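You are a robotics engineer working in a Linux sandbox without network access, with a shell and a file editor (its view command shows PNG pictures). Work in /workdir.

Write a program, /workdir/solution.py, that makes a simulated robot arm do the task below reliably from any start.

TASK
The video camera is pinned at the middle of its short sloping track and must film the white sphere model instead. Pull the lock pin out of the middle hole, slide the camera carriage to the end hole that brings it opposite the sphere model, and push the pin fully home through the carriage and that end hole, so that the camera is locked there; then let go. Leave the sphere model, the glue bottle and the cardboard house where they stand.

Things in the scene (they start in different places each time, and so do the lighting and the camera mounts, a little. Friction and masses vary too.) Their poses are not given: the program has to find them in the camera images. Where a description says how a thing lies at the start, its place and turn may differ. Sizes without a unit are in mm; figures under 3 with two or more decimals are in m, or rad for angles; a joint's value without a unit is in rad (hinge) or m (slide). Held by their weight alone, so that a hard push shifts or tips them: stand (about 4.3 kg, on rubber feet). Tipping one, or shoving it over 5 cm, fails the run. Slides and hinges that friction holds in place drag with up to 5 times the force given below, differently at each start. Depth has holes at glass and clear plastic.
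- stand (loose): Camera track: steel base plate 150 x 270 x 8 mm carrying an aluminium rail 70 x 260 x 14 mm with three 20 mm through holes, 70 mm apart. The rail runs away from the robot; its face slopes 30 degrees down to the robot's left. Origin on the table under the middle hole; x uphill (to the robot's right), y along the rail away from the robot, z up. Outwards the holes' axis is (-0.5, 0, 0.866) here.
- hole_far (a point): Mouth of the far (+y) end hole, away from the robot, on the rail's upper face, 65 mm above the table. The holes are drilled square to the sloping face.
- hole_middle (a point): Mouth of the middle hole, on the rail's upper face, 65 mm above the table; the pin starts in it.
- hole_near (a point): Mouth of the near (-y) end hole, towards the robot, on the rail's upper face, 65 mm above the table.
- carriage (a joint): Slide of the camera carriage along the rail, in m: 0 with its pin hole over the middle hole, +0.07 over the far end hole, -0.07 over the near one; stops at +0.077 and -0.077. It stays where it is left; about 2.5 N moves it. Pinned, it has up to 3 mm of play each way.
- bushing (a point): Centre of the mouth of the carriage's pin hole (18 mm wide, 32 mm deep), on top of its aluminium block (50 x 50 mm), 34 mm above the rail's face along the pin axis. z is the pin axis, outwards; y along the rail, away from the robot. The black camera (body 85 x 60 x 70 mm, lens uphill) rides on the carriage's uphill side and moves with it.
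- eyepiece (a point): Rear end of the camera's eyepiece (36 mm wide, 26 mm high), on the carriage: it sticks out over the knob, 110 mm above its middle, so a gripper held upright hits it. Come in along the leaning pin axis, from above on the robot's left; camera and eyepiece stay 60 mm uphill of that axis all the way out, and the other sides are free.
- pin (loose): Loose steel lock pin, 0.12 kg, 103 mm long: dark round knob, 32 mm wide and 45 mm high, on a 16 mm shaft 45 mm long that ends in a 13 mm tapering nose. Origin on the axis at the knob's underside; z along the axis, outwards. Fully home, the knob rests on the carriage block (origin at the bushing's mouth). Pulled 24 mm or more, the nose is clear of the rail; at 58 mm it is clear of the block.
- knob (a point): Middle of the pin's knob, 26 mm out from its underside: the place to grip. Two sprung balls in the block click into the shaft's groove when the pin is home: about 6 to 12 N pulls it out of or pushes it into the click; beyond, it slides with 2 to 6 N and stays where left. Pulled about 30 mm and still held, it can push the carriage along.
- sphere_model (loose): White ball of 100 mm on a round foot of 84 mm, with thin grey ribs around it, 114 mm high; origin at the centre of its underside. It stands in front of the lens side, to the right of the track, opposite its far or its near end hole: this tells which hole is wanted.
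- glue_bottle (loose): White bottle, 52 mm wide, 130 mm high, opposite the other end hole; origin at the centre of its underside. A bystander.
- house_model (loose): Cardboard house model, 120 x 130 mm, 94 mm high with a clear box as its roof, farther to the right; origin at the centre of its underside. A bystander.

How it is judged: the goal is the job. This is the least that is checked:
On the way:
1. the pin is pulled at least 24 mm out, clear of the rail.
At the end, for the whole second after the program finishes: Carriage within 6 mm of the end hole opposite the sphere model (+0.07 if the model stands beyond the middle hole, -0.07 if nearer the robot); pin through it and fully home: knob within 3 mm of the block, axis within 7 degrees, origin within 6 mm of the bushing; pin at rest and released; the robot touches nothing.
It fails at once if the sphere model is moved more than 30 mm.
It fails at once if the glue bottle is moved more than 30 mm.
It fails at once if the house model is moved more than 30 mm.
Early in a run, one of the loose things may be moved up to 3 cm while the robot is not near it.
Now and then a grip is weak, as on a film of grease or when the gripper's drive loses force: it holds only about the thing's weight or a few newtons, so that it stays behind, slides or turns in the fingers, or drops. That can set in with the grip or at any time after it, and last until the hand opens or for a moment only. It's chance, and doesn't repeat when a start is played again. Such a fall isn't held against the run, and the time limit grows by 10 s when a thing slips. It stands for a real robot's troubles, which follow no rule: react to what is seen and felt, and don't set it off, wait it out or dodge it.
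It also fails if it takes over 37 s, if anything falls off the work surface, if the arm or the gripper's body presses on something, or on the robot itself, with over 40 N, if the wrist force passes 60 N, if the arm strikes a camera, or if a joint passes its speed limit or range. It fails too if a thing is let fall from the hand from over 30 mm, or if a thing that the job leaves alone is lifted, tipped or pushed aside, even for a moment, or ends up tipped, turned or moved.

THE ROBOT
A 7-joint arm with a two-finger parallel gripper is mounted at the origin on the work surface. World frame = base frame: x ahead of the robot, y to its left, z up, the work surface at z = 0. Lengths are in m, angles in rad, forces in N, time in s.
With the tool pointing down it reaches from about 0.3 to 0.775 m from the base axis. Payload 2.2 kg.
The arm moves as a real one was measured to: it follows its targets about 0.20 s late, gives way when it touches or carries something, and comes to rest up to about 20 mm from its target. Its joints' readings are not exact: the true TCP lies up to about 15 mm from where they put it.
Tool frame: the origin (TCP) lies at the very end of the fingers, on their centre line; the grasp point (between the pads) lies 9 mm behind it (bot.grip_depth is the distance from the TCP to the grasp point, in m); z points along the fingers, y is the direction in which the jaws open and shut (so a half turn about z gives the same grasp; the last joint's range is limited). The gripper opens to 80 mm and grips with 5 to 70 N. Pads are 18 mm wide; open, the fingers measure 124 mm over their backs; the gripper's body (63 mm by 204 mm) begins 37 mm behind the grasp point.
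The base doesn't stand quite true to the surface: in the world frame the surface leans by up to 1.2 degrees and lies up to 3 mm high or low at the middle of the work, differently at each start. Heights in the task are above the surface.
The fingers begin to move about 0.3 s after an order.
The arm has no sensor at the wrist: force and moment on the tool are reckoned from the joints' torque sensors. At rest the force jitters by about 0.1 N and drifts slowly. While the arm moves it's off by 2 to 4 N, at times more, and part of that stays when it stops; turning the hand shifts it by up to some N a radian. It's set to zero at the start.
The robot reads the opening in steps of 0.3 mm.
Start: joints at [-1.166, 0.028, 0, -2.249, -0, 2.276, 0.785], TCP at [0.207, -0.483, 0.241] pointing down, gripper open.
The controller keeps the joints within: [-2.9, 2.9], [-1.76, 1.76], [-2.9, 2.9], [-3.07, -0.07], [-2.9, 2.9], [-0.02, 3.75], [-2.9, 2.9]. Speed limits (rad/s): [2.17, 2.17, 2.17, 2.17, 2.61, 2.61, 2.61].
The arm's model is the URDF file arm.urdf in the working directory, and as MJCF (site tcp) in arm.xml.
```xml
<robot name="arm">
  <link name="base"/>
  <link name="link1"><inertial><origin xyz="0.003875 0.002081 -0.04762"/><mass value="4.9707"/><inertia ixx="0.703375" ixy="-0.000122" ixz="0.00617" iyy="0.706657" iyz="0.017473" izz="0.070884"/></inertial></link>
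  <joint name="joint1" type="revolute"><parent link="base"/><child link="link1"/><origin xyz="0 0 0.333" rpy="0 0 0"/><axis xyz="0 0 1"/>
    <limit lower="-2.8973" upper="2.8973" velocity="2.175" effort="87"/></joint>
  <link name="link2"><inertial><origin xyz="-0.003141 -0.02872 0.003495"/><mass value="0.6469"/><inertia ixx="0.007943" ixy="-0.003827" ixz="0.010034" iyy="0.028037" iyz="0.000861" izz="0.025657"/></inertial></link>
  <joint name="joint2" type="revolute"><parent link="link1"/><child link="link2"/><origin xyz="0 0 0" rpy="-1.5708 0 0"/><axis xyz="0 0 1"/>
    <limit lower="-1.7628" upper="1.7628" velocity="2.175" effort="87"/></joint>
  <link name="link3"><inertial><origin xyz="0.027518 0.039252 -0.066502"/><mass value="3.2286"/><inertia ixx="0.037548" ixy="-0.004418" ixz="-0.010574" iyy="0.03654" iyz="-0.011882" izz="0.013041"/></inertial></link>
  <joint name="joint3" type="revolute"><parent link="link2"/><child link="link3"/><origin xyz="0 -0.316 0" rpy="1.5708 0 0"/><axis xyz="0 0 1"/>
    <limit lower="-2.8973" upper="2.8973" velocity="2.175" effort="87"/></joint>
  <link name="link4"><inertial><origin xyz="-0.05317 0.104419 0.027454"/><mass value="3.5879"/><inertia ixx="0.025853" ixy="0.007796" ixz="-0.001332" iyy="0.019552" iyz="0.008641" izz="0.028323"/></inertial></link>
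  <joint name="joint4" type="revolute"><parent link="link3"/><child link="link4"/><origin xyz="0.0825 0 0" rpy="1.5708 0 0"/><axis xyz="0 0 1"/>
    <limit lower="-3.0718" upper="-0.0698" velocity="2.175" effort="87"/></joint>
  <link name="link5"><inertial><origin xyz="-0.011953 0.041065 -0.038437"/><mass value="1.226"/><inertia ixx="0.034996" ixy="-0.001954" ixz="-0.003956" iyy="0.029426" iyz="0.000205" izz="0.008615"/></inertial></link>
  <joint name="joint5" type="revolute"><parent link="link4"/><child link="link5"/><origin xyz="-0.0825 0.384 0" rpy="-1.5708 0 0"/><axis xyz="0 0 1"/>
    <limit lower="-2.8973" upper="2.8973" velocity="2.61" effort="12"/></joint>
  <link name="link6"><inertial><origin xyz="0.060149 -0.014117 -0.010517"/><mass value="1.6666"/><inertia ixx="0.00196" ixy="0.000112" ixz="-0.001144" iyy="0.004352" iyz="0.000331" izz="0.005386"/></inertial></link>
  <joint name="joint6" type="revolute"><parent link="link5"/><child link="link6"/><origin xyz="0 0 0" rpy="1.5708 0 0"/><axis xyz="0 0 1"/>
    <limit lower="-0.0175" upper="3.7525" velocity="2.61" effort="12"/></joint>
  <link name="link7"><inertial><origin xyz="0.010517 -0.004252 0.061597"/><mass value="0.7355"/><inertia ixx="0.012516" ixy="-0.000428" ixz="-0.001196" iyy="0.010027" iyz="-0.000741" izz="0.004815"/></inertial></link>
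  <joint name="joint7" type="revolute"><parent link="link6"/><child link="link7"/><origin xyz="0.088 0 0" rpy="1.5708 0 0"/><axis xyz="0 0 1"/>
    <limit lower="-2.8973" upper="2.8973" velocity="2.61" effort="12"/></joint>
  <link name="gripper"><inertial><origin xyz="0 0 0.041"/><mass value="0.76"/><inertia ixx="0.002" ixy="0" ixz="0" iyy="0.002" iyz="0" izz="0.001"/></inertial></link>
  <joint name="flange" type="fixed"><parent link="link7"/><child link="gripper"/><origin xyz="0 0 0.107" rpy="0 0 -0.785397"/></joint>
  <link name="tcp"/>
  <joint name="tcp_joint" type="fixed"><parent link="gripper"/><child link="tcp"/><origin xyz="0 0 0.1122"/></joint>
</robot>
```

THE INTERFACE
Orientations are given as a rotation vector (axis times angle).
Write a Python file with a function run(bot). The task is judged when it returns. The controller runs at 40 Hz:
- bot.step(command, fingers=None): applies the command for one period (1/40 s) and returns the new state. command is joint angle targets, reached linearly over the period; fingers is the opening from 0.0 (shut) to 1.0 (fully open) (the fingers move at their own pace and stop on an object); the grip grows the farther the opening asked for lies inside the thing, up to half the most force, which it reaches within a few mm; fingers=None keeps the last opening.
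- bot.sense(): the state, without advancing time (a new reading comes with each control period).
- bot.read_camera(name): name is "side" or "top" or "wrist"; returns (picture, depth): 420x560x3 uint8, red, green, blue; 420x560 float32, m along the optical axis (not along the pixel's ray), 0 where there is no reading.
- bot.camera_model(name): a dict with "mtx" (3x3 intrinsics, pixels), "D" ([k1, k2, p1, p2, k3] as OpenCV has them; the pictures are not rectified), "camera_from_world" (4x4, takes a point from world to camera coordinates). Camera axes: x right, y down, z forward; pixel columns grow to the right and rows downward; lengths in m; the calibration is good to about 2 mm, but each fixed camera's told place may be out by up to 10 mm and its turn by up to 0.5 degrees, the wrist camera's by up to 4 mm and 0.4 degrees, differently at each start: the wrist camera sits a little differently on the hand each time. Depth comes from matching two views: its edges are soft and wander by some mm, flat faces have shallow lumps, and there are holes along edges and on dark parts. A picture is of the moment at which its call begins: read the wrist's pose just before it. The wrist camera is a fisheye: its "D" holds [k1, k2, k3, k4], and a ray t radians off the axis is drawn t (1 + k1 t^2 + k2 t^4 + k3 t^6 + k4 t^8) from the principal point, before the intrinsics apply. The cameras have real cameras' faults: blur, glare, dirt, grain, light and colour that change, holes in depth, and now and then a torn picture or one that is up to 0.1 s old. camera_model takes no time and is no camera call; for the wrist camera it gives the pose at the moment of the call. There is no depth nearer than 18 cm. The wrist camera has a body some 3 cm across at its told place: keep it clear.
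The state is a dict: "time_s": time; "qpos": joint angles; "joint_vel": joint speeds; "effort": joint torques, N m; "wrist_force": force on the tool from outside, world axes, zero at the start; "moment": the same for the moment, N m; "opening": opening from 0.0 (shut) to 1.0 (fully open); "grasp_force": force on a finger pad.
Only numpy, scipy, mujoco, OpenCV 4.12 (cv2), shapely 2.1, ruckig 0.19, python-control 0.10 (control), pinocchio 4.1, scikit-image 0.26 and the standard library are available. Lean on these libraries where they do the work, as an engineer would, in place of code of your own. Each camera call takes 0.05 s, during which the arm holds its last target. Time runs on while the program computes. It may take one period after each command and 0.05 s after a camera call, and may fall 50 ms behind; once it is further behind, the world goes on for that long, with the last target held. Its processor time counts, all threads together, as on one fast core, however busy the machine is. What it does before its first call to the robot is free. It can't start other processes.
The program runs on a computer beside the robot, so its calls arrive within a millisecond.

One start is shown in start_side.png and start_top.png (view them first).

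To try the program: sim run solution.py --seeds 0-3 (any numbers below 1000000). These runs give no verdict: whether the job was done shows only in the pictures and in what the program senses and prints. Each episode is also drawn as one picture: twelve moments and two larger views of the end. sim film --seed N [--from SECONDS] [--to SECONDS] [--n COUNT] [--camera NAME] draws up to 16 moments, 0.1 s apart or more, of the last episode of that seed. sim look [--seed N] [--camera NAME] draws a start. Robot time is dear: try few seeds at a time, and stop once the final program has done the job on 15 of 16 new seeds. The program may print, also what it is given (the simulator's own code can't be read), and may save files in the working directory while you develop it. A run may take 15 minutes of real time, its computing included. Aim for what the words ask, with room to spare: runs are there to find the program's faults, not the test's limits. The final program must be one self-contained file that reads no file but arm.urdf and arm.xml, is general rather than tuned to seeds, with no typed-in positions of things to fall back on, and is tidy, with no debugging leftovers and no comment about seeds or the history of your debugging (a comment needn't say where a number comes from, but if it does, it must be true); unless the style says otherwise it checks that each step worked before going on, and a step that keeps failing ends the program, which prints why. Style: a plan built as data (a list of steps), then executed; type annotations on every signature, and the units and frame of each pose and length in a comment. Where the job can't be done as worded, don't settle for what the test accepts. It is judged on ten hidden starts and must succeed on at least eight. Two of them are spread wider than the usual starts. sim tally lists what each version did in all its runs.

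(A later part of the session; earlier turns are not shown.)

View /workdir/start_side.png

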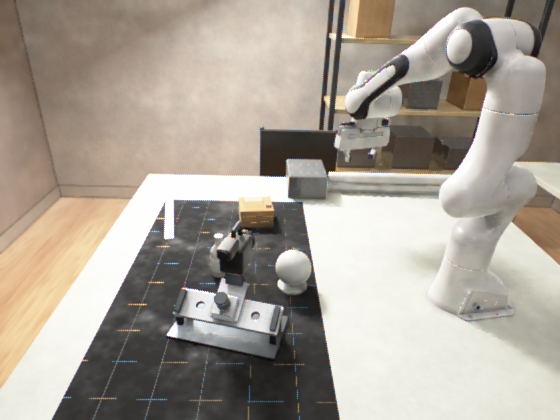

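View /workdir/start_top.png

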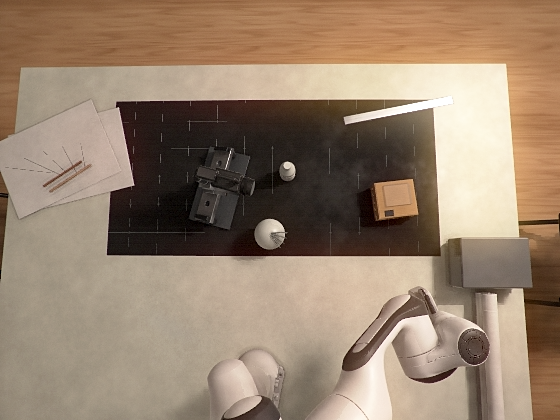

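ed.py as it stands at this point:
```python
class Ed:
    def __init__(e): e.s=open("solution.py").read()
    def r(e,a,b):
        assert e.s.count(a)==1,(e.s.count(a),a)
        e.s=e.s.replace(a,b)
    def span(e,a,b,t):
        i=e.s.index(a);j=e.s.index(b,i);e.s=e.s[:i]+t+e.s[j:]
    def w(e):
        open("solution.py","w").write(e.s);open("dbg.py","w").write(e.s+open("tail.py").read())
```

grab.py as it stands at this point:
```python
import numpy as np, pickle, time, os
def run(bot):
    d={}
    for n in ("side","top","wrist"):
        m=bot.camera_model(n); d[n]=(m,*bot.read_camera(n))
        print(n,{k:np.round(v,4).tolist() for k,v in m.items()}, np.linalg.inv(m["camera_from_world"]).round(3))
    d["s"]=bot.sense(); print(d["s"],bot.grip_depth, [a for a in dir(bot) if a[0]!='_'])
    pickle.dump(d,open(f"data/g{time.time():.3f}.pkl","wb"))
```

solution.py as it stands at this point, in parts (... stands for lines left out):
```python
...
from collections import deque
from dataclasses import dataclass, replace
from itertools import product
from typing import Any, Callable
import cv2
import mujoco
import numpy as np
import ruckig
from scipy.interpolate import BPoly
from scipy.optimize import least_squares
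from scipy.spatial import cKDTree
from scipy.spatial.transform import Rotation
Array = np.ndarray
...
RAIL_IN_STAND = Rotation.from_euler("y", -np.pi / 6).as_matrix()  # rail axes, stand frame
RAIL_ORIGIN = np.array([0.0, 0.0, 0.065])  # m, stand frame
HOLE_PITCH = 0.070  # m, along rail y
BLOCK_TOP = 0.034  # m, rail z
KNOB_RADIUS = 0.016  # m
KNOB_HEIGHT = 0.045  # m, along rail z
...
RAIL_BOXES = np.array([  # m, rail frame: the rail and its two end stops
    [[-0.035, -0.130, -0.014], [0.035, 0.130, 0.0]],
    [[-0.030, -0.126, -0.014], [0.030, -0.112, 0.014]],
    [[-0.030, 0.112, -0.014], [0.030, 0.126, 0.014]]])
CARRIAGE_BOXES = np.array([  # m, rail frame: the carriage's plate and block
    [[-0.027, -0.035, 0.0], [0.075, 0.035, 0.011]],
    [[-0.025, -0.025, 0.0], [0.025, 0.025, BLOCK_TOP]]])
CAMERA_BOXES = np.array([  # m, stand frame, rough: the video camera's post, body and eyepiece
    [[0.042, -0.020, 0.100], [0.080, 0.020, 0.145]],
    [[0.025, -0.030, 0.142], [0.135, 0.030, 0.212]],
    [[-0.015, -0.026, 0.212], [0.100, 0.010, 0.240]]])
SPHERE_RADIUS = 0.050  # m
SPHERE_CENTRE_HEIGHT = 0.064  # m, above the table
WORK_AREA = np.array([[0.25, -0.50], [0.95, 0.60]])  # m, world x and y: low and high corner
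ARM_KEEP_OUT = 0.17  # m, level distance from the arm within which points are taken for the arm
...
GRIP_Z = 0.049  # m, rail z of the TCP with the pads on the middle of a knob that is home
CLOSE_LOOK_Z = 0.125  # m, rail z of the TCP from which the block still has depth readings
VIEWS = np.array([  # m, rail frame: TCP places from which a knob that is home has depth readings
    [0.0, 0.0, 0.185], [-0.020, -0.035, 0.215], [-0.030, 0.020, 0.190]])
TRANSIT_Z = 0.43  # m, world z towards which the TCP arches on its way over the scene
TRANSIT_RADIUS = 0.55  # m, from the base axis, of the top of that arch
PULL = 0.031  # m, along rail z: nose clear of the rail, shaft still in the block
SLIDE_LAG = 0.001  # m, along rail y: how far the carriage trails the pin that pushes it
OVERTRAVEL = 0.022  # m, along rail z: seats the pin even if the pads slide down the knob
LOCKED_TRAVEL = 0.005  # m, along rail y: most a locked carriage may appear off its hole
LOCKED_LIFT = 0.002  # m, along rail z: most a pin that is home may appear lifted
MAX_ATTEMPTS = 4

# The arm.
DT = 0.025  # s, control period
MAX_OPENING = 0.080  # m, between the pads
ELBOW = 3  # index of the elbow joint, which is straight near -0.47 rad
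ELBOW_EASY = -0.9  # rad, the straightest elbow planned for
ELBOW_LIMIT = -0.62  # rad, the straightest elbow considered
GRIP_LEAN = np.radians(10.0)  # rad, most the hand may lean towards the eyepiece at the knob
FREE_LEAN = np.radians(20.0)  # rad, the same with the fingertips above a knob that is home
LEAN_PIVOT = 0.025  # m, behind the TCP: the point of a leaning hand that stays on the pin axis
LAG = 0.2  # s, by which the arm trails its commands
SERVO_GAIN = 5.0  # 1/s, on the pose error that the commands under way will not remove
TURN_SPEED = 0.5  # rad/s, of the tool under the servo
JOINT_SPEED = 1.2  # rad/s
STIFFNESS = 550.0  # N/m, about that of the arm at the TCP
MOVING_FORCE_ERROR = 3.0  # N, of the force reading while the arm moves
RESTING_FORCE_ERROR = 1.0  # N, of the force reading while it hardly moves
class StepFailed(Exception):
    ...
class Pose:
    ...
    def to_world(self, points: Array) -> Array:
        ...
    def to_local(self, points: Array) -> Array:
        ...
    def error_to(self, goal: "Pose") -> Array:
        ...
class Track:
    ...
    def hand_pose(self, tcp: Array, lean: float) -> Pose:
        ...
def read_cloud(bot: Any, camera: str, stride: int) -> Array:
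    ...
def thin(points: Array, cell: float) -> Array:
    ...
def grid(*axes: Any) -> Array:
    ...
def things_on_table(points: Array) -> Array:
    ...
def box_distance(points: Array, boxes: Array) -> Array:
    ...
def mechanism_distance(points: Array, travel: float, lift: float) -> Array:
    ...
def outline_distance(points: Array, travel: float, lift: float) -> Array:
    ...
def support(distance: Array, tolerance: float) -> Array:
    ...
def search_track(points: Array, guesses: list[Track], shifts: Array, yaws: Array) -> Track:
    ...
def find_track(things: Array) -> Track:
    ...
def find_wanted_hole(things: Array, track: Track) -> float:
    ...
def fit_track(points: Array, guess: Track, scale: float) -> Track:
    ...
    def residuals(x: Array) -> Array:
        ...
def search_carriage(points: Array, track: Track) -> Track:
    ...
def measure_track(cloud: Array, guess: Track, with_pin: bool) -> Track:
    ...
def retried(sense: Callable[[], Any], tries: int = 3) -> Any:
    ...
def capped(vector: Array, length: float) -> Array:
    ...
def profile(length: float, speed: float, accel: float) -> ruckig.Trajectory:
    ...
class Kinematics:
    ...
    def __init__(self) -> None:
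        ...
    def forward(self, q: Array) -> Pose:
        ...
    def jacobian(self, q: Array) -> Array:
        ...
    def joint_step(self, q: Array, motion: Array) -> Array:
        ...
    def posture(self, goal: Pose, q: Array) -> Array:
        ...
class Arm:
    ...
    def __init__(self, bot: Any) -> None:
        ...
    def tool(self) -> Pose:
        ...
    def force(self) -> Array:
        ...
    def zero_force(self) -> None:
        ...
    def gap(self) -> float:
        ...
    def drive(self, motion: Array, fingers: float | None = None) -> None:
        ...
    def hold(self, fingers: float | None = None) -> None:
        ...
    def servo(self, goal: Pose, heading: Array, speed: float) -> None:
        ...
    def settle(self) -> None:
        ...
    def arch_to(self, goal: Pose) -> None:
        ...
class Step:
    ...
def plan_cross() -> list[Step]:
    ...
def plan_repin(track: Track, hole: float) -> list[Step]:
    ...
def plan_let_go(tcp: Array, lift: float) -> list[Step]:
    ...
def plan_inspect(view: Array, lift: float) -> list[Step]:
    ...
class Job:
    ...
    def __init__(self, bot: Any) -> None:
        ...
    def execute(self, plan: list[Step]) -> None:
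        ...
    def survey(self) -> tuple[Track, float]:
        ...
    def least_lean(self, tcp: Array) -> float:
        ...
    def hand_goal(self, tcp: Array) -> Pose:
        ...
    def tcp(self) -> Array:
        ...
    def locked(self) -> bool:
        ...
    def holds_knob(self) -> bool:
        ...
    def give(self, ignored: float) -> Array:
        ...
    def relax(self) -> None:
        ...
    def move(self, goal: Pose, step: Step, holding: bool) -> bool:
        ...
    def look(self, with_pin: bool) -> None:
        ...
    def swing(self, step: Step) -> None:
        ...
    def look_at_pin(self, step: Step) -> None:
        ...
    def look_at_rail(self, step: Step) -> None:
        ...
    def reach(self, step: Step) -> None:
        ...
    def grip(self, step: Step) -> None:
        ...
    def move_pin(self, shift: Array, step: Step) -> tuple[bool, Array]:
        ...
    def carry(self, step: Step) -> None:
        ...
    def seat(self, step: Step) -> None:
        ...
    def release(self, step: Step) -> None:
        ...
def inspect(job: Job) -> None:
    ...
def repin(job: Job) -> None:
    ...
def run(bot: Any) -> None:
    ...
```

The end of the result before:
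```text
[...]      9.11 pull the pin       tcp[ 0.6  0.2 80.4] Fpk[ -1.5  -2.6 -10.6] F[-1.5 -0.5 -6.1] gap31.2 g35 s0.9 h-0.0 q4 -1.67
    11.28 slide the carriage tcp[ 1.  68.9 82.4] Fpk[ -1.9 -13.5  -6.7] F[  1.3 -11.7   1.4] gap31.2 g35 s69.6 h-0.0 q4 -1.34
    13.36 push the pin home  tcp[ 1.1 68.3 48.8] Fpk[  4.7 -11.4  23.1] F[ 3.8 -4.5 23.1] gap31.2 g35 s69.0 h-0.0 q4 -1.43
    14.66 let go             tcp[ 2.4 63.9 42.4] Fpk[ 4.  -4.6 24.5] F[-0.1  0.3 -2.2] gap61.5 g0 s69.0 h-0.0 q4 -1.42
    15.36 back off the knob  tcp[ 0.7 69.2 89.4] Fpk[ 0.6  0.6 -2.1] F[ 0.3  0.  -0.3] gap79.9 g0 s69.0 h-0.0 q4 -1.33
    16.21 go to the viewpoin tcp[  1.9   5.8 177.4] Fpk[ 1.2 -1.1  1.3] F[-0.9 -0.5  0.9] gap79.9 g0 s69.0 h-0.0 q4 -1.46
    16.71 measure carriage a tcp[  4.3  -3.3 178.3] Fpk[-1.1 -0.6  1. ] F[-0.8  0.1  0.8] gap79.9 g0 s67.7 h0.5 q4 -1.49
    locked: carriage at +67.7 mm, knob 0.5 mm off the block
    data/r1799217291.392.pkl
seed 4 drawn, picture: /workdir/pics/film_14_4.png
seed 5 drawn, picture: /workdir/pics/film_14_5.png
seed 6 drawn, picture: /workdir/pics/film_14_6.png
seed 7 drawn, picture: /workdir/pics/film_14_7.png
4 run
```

```bash
cd /workdir; python3 - <<'E'
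from ed import Ed
e=Ed(); e.r("SLIDE_LAG = 0.001 ","SLIDE_LAG = 0.0015 "); e.w()
E
cat > inj.py <<'E'
s=open("dbg.py").read()
T='''
_run2=run
def run(bot):
    name,t0,t1,spoof=%r
    cur=[None,None]; mv=Job.move
    def move(j,goal,step,holding):
        if step.name.startswith(name) and cur[0] is None: cur[0]=j.arm.state["time_s"]
        return mv(j,goal,step,holding)
    Job.move=move
    class W:
        sense=staticmethod(bot.sense); camera_model=staticmethod(bot.camera_model); read_camera=staticmethod(bot.read_camera)
        def step(s,c,f=None):
            if f is not None: cur[1]=f
            if cur[0] is not None and cur[1]==1.0: cur[0]=-99
            t=-1 if cur[0] is None else bot.sense()["time_s"]-cur[0]
            st=dict(bot.step(c,.425 if t0<=t<t1 else cur[1]))
            if spoof and t0<=t<t1+.45: st["grasp_force"]=35.
            return st
    _run2(W())
'''
for n,a in dict(A=("pull",0,.65,True),B=("slide",.9,9,False),C=("push",0,9,False),D=("pull",0,1.1,True),E=("push",0,9,True)).items(): open(f"inj{n}.py","w").write(s+T%(a,))
E
python3 inj.py; (sim run injA.py --seeds 8; sim run injB.py --seeds 13; sim run injC.py --seeds 2; sim run injD.py --seeds 9; sim run injE.py --seeds 15) | cut -c1-150 | grep -v -e "line up" -e "cross to" -e "go to the"
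```

```text
seed 8: ran (32.83 s, 0.38 s of it while the program computed)
  peaks (forces smoothed over 0.04 s; joint_speed as a share of its limit): {'wrist_N': 25.51, 'joint_speed': 0.44}
  printed:
    hole -0.07 lean 0.0 [587.6 131.6  65. ] 0.0
     3.73 measure carriage a tcp[  4.   -7.  173.9] Fpk[-0.3 -0.1 -0.2] F[-0.3  0.1 -0.1] gap79.9 g0 s0.3 h0.2 q4 -1.62
     4.78 check the track's  tcp[  0.5   0.9 126.8] Fpk[0.1 0.5 1.7] F[-0.1  0.1  1.4] gap79.9 g0 s0.1 h0.2 q4 -1.69
     6.33 straddle the knob  tcp[-0.1 -0.1 51.6] Fpk[ 1.3  0.8 -1.2] F[ 0.9  0.2 -0.6] gap79.9 g0 s0.1 h0.2 q4 -1.79
     7.36 grip the knob      tcp[-0.   0.1 50.3] Fpk[ 1.2  0.4 -1. ] F[ 0.2 -0.1  0.1] gap31.2 g35 s0.1 h0.2 q4 -1.79
     9.08 pull the pin       tcp[-0.6  2.  80.3] Fpk[ -2.7   3.3 -11.7] F[-1.3  2.3 -5.5] gap31.2 g35 s2.0 h0.2 q4 -1.75
    11.26 slide the carriage tcp[  3.8 -70.4  86.7] Fpk[-2.7 18.5  6.3] F[ 0.3 17.5  5.7] gap31.6 g37 s-70.4 h0.2 q4 -2.01
    12.18 push the pin home  tcp[  1.5 -69.7  85.5] Fpk[ 2.6 17.7 22.9] F[ 2.5  4.2 22.8] gap31.6 g36 s-69.7 h0.2 q4 -2.01
    13.56 let go             tcp[ -2.4 -72.2  78.8] Fpk[ 3.4  4.7 25.1] F[-0.7  0.7 -0.2] gap61.8 g0 s-69.7 h0.2 q4 -1.98
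    14.23 back off the knob  tcp[  1.4 -69.8 123.6] Fpk[-1.7 -0.8 -1.6] F[-1.2 -0.8 -0.5] gap79.9 g0 s-69.7 h0.2 q4 -1.96
    15.76 measure carriage a tcp[ -9.   36.6 218.4] Fpk[ 1.  -1.2  1.2] F[ 0.4 -0.8  0.2] gap79.9 g0 s-26.3 h21.8 q4 -1.51
    attempt 1 failed: push the pin home: the pin stopped 35 mm short of home
    18.23 check the track's  tcp[  1.  -10.8 144.8] Fpk[0.3 0.2 0.4] F[-0.1  0.2  0.2] gap79.9 g0 s-10.6 h21.8 q4 -1.94
    18.30 let go             tcp[  0.9 -10.7 144.8] Fpk[-0.1  0.3  0.2] F[-0.1  0.3  0.2] gap79.9 g0 s-10.6 h21.8 q4 -1.94
    18.30 back off the knob  tcp[  0.9 -10.7 144.8] Fpk[0. 0. 0.] F[0. 0. 0.] gap79.9 g0 s-10.6 h21.8 q4 -1.94
    19.27 measure carriage a tcp[ -1.   -1.2 203.4] Fpk[-0.6 -0.4 -0.8] F[-0.2 -0.  -0.7] gap79.9 g0 s-12.5 h21.8 q4 -1.81
    attempt 2 failed: check the track's pose: the track has moved
    20.46 check the track's  tcp[ -1.3 -13.2 148.4] Fpk[ 0.5 -0.4  1.4] F[ 0.5 -0.4  1.2] gap79.9 g0 s-11.0 h21.8 q4 -1.93
    21.96 straddle the knob  tcp[ -0.4 -13.1  73.2] Fpk[-0.9  1.3  1.2] F[-0.1  0.3 -0.1] gap79.9 g0 s-11.0 h21.8 q4 -2.03
    22.98 grip the knob      tcp[ -0.3 -13.   72.1] Fpk[-0.9 -2.4  2.5] F[ 0.  -1.   2.4] gap31.2 g34 s-11.0 h21.8 q4 -2.03
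    24.46 pull the pin       tcp[ -0.4 -13.   79.8] Fpk[ 0.7 -1.9 -5.4] F[-0.  -0.5 -5.3] gap31.2 g34 s-11.0 h21.8 q4 -2.02
    26.31 slide the carriage tcp[  0.3 -70.4  84.4] Fpk[-1.4 14.4 -6.2] F[-1.4 13.7  1.8] gap31.2 g35 s-68.4 h21.8 q4 -2.21
    27.98 push the pin home  tcp[  0.9 -70.5  52.9] Fpk[ 5.6 14.1 23.9] F[ 4.9 -2.1 23.6] gap31.2 g35 s-68.5 h21.8 q4 -2.24
    29.28 let go             tcp[  3.8 -75.   50.7] Fpk[ 4.7  4.6 24.9] F[-0.4  1.2  0.2] gap61.5 g0 s-68.5 h21.8 q4 -2.24
    29.93 back off the knob  tcp[ -1.1 -70.   87.3] Fpk[ 1.4 -1.1 -1.8] F[ 0.2 -0.9 -1.1] gap79.9 g0 s-68.5 h21.8 q4 -2.20
    31.41 measure carriage a tcp[ -4.8  -2.3 179.6] Fpk[-0.5  0.4 -0.3] F[-0.1 -0.1 -0.2] gap79.9 g0 s-69.0 h0.3 q4 -1.84
    locked: carriage at -69.0 mm, knob 0.3 mm off the block
    data/r1799217522.693.pkl
seed 8 drawn, picture: /workdir/pics/film_15_8.png
1 run
seed 13: ran (30.66 s, 0.26 s of it while the program computed)
  peaks (forces smoothed over 0.04 s; joint_speed as a share of its limit): {'wrist_N': 24.49, 'joint_speed': 0.45}
  printed:
    hole 0.07 lean 4.0 [617.2 190.4  65. ] -18.0
     4.01 measure carriage a tcp[-13.5  -8.1 179.5] Fpk[-0.  -0.1 -0.1] F[-0.  -0.1 -0.1] gap79.9 g0 s-0.4 h-0.3 q4 -1.04
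     5.53 check the track's  tcp[  1.   -2.1 127.3] Fpk[-1.3 -0.9  0.7] F[-1.  -0.6  0.7] gap79.9 g0 s-0.3 h-0.3 q4 -1.23
     8.23 straddle the knob  tcp[ 0.  -1.7 50.2] Fpk[ 0.6 -1.3  2.4] F[0.5 0.3 0.8] gap79.9 g0 s-0.3 h-0.3 q4 -1.43
     9.26 grip the knob      tcp[-1.2 -2.3 49.3] Fpk[ 2.4 -5.   5.8] F[ 2.2 -3.1  1.7] gap31.2 g35 s-0.3 h-0.3 q4 -1.43
    10.98 pull the pin       tcp[-1.1 -1.5 78.8] Fpk[  2.4  -3.2 -10.8] F[-0.2 -1.1 -5.9] gap31.2 g35 s0.5 h-0.3 q4 -1.36
    13.08 slide the carriage tcp[-1.2 68.3 81.7] Fpk[-1.9 -9.4 -6.5] F[ 1.6 -8.8  2.5] gap34.1 g10 s70.3 h-0.3 q4 -0.92
    13.86 push the pin home  tcp[-3.9 67.1 74.4] Fpk[ 2.5 -8.8 11.5] F[ 1.7 -4.9 11.1] gap34.1 g6 s69.1 h-0.3 q4 -0.99
    14.68 let go             tcp[ 2.2 65.8 59.1] Fpk[ 1.7 -5.1  9.7] F[-0.6 -0.  -1.2] gap62.1 g0 s69.1 h-0.3 q4 -1.04
    15.48 back off the knob  tcp[ -4.3  64.8 120.6] Fpk[ 1.1 -1.3 -1.8] F[ 0.8 -0.1  0.2] gap79.9 g0 s69.1 h-0.3 q4 -1.02
    16.76 measure carriage a tcp[ -5.4   1.  211.1] Fpk[ 0.5  0.9 -0.6] F[0.  0.7 0.3] gap79.9 g0 s61.6 h23.7 q4 -1.02
    attempt 1 failed: push the pin home: the grip on the knob was lost
    18.61 check the track's  tcp[ -7.6  64.1 150.4] Fpk[ 1.6 -2.4 -0.5] F[ 1.2 -2.3 -0.3] gap79.9 g0 s62.3 h23.7 q4 -1.00
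    20.26 straddle the knob  tcp[-3.4 62.9 72.3] Fpk[-2.3  2.2  1.5] F[-1.2  1.6  0.5] gap79.9 g0 s62.3 h23.7 q4 -0.99
    21.28 grip the knob      tcp[-0.6 61.  73.3] Fpk[-1.9  2.3  0.9] F[ 0.1  0.  -0. ] gap31.6 g34 s62.3 h23.7 q4 -1.02
    22.56 pull the pin       tcp[-0.2 60.7 79.2] Fpk[ 0.6 -0.5 -4. ] F[ 0.3 -0.4 -3.8] gap31.6 g34 s62.0 h23.7 q4 -1.01
    24.26 slide the carriage tcp[ 0.1 69.5 84.4] Fpk[-1.1 -9.  -4.7] F[-0.7 -9.   3. ] gap31.6 g35 s70.8 h23.7 q4 -0.90
    26.21 push the pin home  tcp[ 1.4 67.1 48.5] Fpk[ 4.6 -9.  23.2] F[ 4.3 -6.3 23.2] gap31.2 g35 s68.4 h23.7 q4 -1.10
    27.48 let go             tcp[ 3.9 62.5 43.1] Fpk[ 4.4 -6.1 24.4] F[-0.1 -0.3  0.7] gap61.8 g0 s68.4 h23.7 q4 -1.07
    28.16 back off the knob  tcp[-0.9 68.6 88.7] Fpk[ 1.6 -1.1 -1.7] F[ 1.6 -0.9 -0.4] gap79.9 g0 s68.4 h23.7 q4 -1.01
    29.31 measure carriage a tcp[ -0.1   0.8 180.2] Fpk[-0.8  1.4 -1.9] F[-0.6  1.2 -1.7] gap79.9 g0 s69.0 h-0.0 q4 -0.98
    locked: carriage at +69.0 mm, knob -0.0 mm off the block
    data/r1799217582.401.pkl
seed 13 drawn, picture: /workdir/pics/film_16_13.png
1 run
seed 2: ran (28.66 s, 0.16 s of it while the program computed)
  peaks (forces smoothed over 0.04 s; joint_speed as a share of its limit): {'wrist_N': 24.18, 'joint_speed': 0.44}
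  printed:
    hole 0.07 lean 10.0 [651.4 111.6  65. ] -24.0
     3.88 measure carriage a tcp[-20.5  -3.3 179.9] Fpk[ 0.1 -0.1 -0.1] F[ 0.1 -0.1  0.1] gap79.9 g0 s0.2 h-0.1 q4 -1.03
     5.28 check the track's  tcp[  1.   -5.5 127. ] Fpk[-2.1  0.8  1.2] F[-1.4  0.5  1.1] gap79.9 g0 s1.2 h-0.1 q4 -1.34
     7.38 straddle the knob  tcp[-2.9 -1.8 48.4] Fpk[ 1.4 -1.9  1.3] F[ 0.8 -1.7 -0.5] gap79.9 g0 s1.2 h-0.1 q4 -1.50
     8.41 grip the knob      tcp[-4.  -0.6 48.6] Fpk[ 1.9 -7.5  2.9] F[ 1.1 -1.8  0.8] gap31.2 g35 s1.2 h-0.1 q4 -1.49
    10.18 pull the pin       tcp[-4.4  0.4 78.3] Fpk[  2.1  -3.3 -10.6] F[ 1.  -2.6 -6.3] gap31.2 g35 s2.2 h-0.1 q4 -1.43
    12.08 slide the carriage tcp[-3.  69.5 80. ] Fpk[-1.6 -5.1 -6.8] F[ 0.8 -3.3  0.1] gap31.2 g35 s71.3 h-0.1 q4 -1.03
    12.53 push the pin home  tcp[-3.4 72.2 77.8] Fpk[ 1.1 -3.6  3. ] F[-0.2  0.1  1.2] gap33.5 g0 s74.0 h-0.1 q4 -1.01
    13.21 let go             tcp[-3.5 76.8 67.3] Fpk[0.7 0.7 1.8] F[0.5 0.5 0.3] gap62.1 g0 s74.0 h-0.1 q4 -1.01
    13.93 back off the knob  tcp[ -8.5  74.6 118.7] Fpk[-1.7  1.3 -2.5] F[-1.2  1.2 -1.3] gap79.9 g0 s74.0 h-0.1 q4 -1.00
    15.26 measure carriage a tcp[ -3.8   1.6 208.9] Fpk[-0.5 -1.9  1. ] F[-0.2 -1.7  0.9] gap79.9 g0 s71.7 h31.4 q4 -1.02
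    attempt 1 failed: push the pin home: the grip on the knob was lost
    17.11 check the track's  tcp[-10.7  75.5 158.8] Fpk[ 1.   0.5 -0.8] F[ 0.8  0.3 -0.6] gap79.9 g0 s73.3 h31.4 q4 -0.93
    18.63 straddle the knob  tcp[-5.8 73.1 80.8] Fpk[-1.2  1.   2.4] F[-1.2  0.1  1.1] gap79.9 g0 s73.3 h31.4 q4 -0.98
    19.66 grip the knob      tcp[-2.2 70.5 81.3] Fpk[-1.4  0.6  1.2] F[-0.3 -0.2  0.1] gap30.3 g35 s73.3 h31.4 q4 -1.02
    19.66 pull the pin       tcp[-2.2 70.5 81.3] Fpk[0. 0. 0.] F[0. 0. 0.] gap30.3 g35 s73.3 h31.4 q4 -1.02
    21.78 slide the carriage tcp[-2.  68.9 81.2] Fpk[-0.8  4.1 -0.4] F[-0.1  4.1  0.2] gap30.3 g35 s71.6 h31.4 q4 -1.05
    23.93 push the pin home  tcp[ 1.3 67.5 50. ] Fpk[ 9.6  4.6 23.1] F[ 5.5  1.8 23.1] gap30.3 g35 s70.3 h31.4 q4 -1.19
    25.31 let go             tcp[ 4.7 64.3 43.5] Fpk[ 5.5  5.6 24.5] F[ 0.6  0.5 -0.8] gap60.5 g0 s70.3 h31.4 q4 -1.12
    25.98 back off the knob  tcp[-1.6 66.6 87.3] Fpk[ 1.  -0.9 -1.7] F[ 0.1  0.4 -0.1] gap79.9 g0 s70.3 h31.4 q4 -1.03
    27.31 measure carriage a tcp[ -0.9  -0.7 174.5] Fpk[ 1.5 -1.1  0.4] F[ 1.  -0.7  0.4] gap79.9 g0 s69.0 h0.1 q4 -1.14
    locked: carriage at +69.0 mm, knob 0.1 mm off the block
    data/r1799217632.670.pkl
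seed 2 drawn, picture: /workdir/pics/film_17_2.png
1 run
seed 9: ran (25.72 s, 0.2 s of it while the program computed)
  peaks (forces smoothed over 0.04 s; joint_speed as a share of its limit): {'wrist_N': 24.44, 'joint_speed': 0.42}
  printed:
    hole -0.07 lean 0.0 [633.8  42.4  65. ] 0.0
     3.68 measure carriage a tcp[ -8.4  -7.  183.9] Fpk[-0.3  0.2 -0.1] F[-0.3  0.  -0.1] gap79.9 g0 s0.5 h-0.1 q4 -1.62
     4.73 check the track's  tcp[ -0.1   0.7 127.4] Fpk[ 0.9 -0.9  3. ] F[ 0.9 -0.8  2.7] gap79.9 g0 s0.5 h-0.1 q4 -1.69
     6.28 straddle the knob  tcp[-0.3  0.1 51.4] Fpk[ 0.8  1.8 -1.7] F[-0.1  0.5 -1.1] gap79.9 g0 s0.5 h-0.1 q4 -1.75
     7.31 grip the knob      tcp[-0.2 -0.3 50.4] Fpk[ 2.  -7.7  6.3] F[ 0.6 -3.   3.2] gap31.2 g35 s0.5 h-0.1 q4 -1.75
     8.66 pull the pin       tcp[ 1.1 -0.9 79.9] Fpk[ 0.5 -1.7 -2.3] F[-0.3 -0.7 -1.5] gap34.1 g35 s-0.1 h-0.1 q4 -1.75
     8.91 slide the carriage tcp[ 0.9 -1.2 80.8] Fpk[-0.3 -0.8 -1.5] F[-0.  -0.2 -1.3] gap18.4 g0 s-0.4 h-0.1 q4 -1.74
     9.91 let go             tcp[-0.  -6.2 81.6] Fpk[ 0.5  0.3 -1.4] F[ 0.3  0.2 -0.5] gap60.9 g0 s-0.4 h-0.1 q4 -1.76
    10.51 back off the knob  tcp[  1.1  -7.4 120.3] Fpk[-0.6 -0.7 -1.2] F[-0.6 -0.7 -0.3] gap79.9 g0 s-0.4 h-0.1 q4 -1.74
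    11.53 measure carriage a tcp[  0.6  -7.1 213.1] Fpk[ 1.  -0.6  0.7] F[ 0.8 -0.1  0.1] gap79.9 g0 s2.4 h0.6 q4 -1.59
    attempt 1 failed: slide the carriage: the grip on the knob was lost
    13.11 check the track's  tcp[  1.9   2.7 127.5] Fpk[0.7 0.3 1.3] F[0.6 0.3 1.1] gap79.9 g0 s2.0 h0.6 q4 -1.68
    14.63 straddle the knob  tcp[-0.3  2.2 52. ] Fpk[-1.4  0.9 -1.4] F[-0.9  0.8 -1. ] gap79.9 g0 s2.0 h0.6 q4 -1.74
    15.66 grip the knob      tcp[-0.1  1.4 51. ] Fpk[ 2.2 -9.   9.6] F[ 0.8 -2.6  3.4] gap31.2 g35 s2.0 h0.6 q4 -1.74
    17.13 pull the pin       tcp[ 0.   0.6 80.2] Fpk[  0.8  -2.9 -10.4] F[-0.1 -0.3 -5.5] gap31.2 g35 s1.2 h0.6 q4 -1.74
    18.88 slide the carriage tcp[ -0.2 -71.4  82.4] Fpk[-1.4  6.2 -6.1] F[-1.1  5.4 -0.8] gap31.2 g34 s-70.8 h0.6 q4 -2.02
    20.86 push the pin home  tcp[  0.2 -73.7  50.5] Fpk[ 3.5  5.3 23.4] F[ 3.5 -4.9 23.4] gap31.2 g35 s-73.1 h0.6 q4 -2.05
    22.16 let go             tcp[  3.2 -78.2  49.3] Fpk[ 3.9 -5.  24.8] F[-1.   0.   0.2] gap61.8 g0 s-73.1 h0.6 q4 -2.05
    22.78 back off the knob  tcp[  0.5 -76.6  88.1] Fpk[ 1.4 -0.7 -1.7] F[ 1.4 -0.7 -0.2] gap79.9 g0 s-73.1 h0.6 q4 -2.03
    24.31 measure carriage a tcp[ -5.1  -1.4 180.2] Fpk[ 0.7 -1.2 -0.4] F[ 0.4 -1.  -0.2] gap79.9 g0 s-71.4 h0.2 q4 -1.61
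    locked: carriage at -71.4 mm, knob 0.2 mm off the block
    data/r1799217685.675.pkl
seed 9 drawn, picture: /workdir/pics/film_18_9.png
1 run
seed 15: ran (22.01 s, 0.28 s of it while the program computed)
  peaks (forces smoothed over 0.04 s; joint_speed as a share of its limit): {'wrist_N': 18.0, 'joint_speed': 0.46}
  printed:
    hole 0.07 lean 0.0 [572.9 239.   65. ] -24.0
     4.03 measure carriage a tcp[ -9.5 -11.3 173.6] Fpk[-0.1 -0.1 -0.1] F[-0.1 -0.1  0. ] gap79.9 g0 s-0.0 h-0.1 q4 -1.04
     5.36 check the track's  tcp[ -1.2   1.9 124.9] Fpk[-0.9  2.   1.7] F[-0.8  1.8  1.2] gap79.9 g0 s0.3 h-0.1 q4 -1.07
     8.23 straddle the knob  tcp[ 1.5 -1.4 47.8] Fpk[ 1.7 -1.4  1. ] F[ 0.9 -0.7  0.4] gap79.9 g0 s0.3 h-0.1 q4 -1.36
     9.26 grip the knob      tcp[-0.3  0.4 48.4] Fpk[ 1.2 -0.8  0.6] F[ 0.5 -0.4  0.3] gap31.2 g35 s0.3 h-0.1 q4 -1.35
    10.88 pull the pin       tcp[-0.7  2.4 78.1] Fpk[ 1.4 -1.6 -9.7] F[ 0.1  0.2 -6.2] gap31.2 g35 s2.3 h-0.1 q4 -1.25
    13.13 slide the carriage tcp[-0.1 70.6 79.3] Fpk[  1.4 -10.1  -6. ] F[ 1.4 -8.7 -0.1] gap31.2 g35 s70.5 h-0.1 q4 -0.87
    17.01 push the pin home  tcp[ 2.1 71.2 30.2] Fpk[ 5.3 -8.5 21.5] F[ 4.2 -3.3 16.6] gap34.1 g35 s71.1 h-0.1 q4 -1.11
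    18.18 let go             tcp[ 4.6 74.9 30.5] Fpk[ 4.2  4.  16.9] F[-0.2  2.5  2.5] gap61.8 g1 s71.1 h-0.1 q4 -1.11
    19.48 back off the knob  tcp[  5.5  68.  123.4] Fpk[ 2.8 -4.8  6.3] F[ 1.  -4.7 -4.3] gap79.9 g0 s71.1 h-0.1 q4 -1.00
    20.61 measure carriage a tcp[ -6.3   1.9 211.1] Fpk[-0.8  2.7 -0.3] F[-0.3  2.7 -0.2] gap79.9 g0 s67.4 h0.4 q4 -0.97
    locked: carriage at +67.4 mm, knob 0.4 mm off the block
    data/r1799217728.161.pkl
seed 15 drawn, picture: /workdir/pics/film_19_15.png
1 run
```

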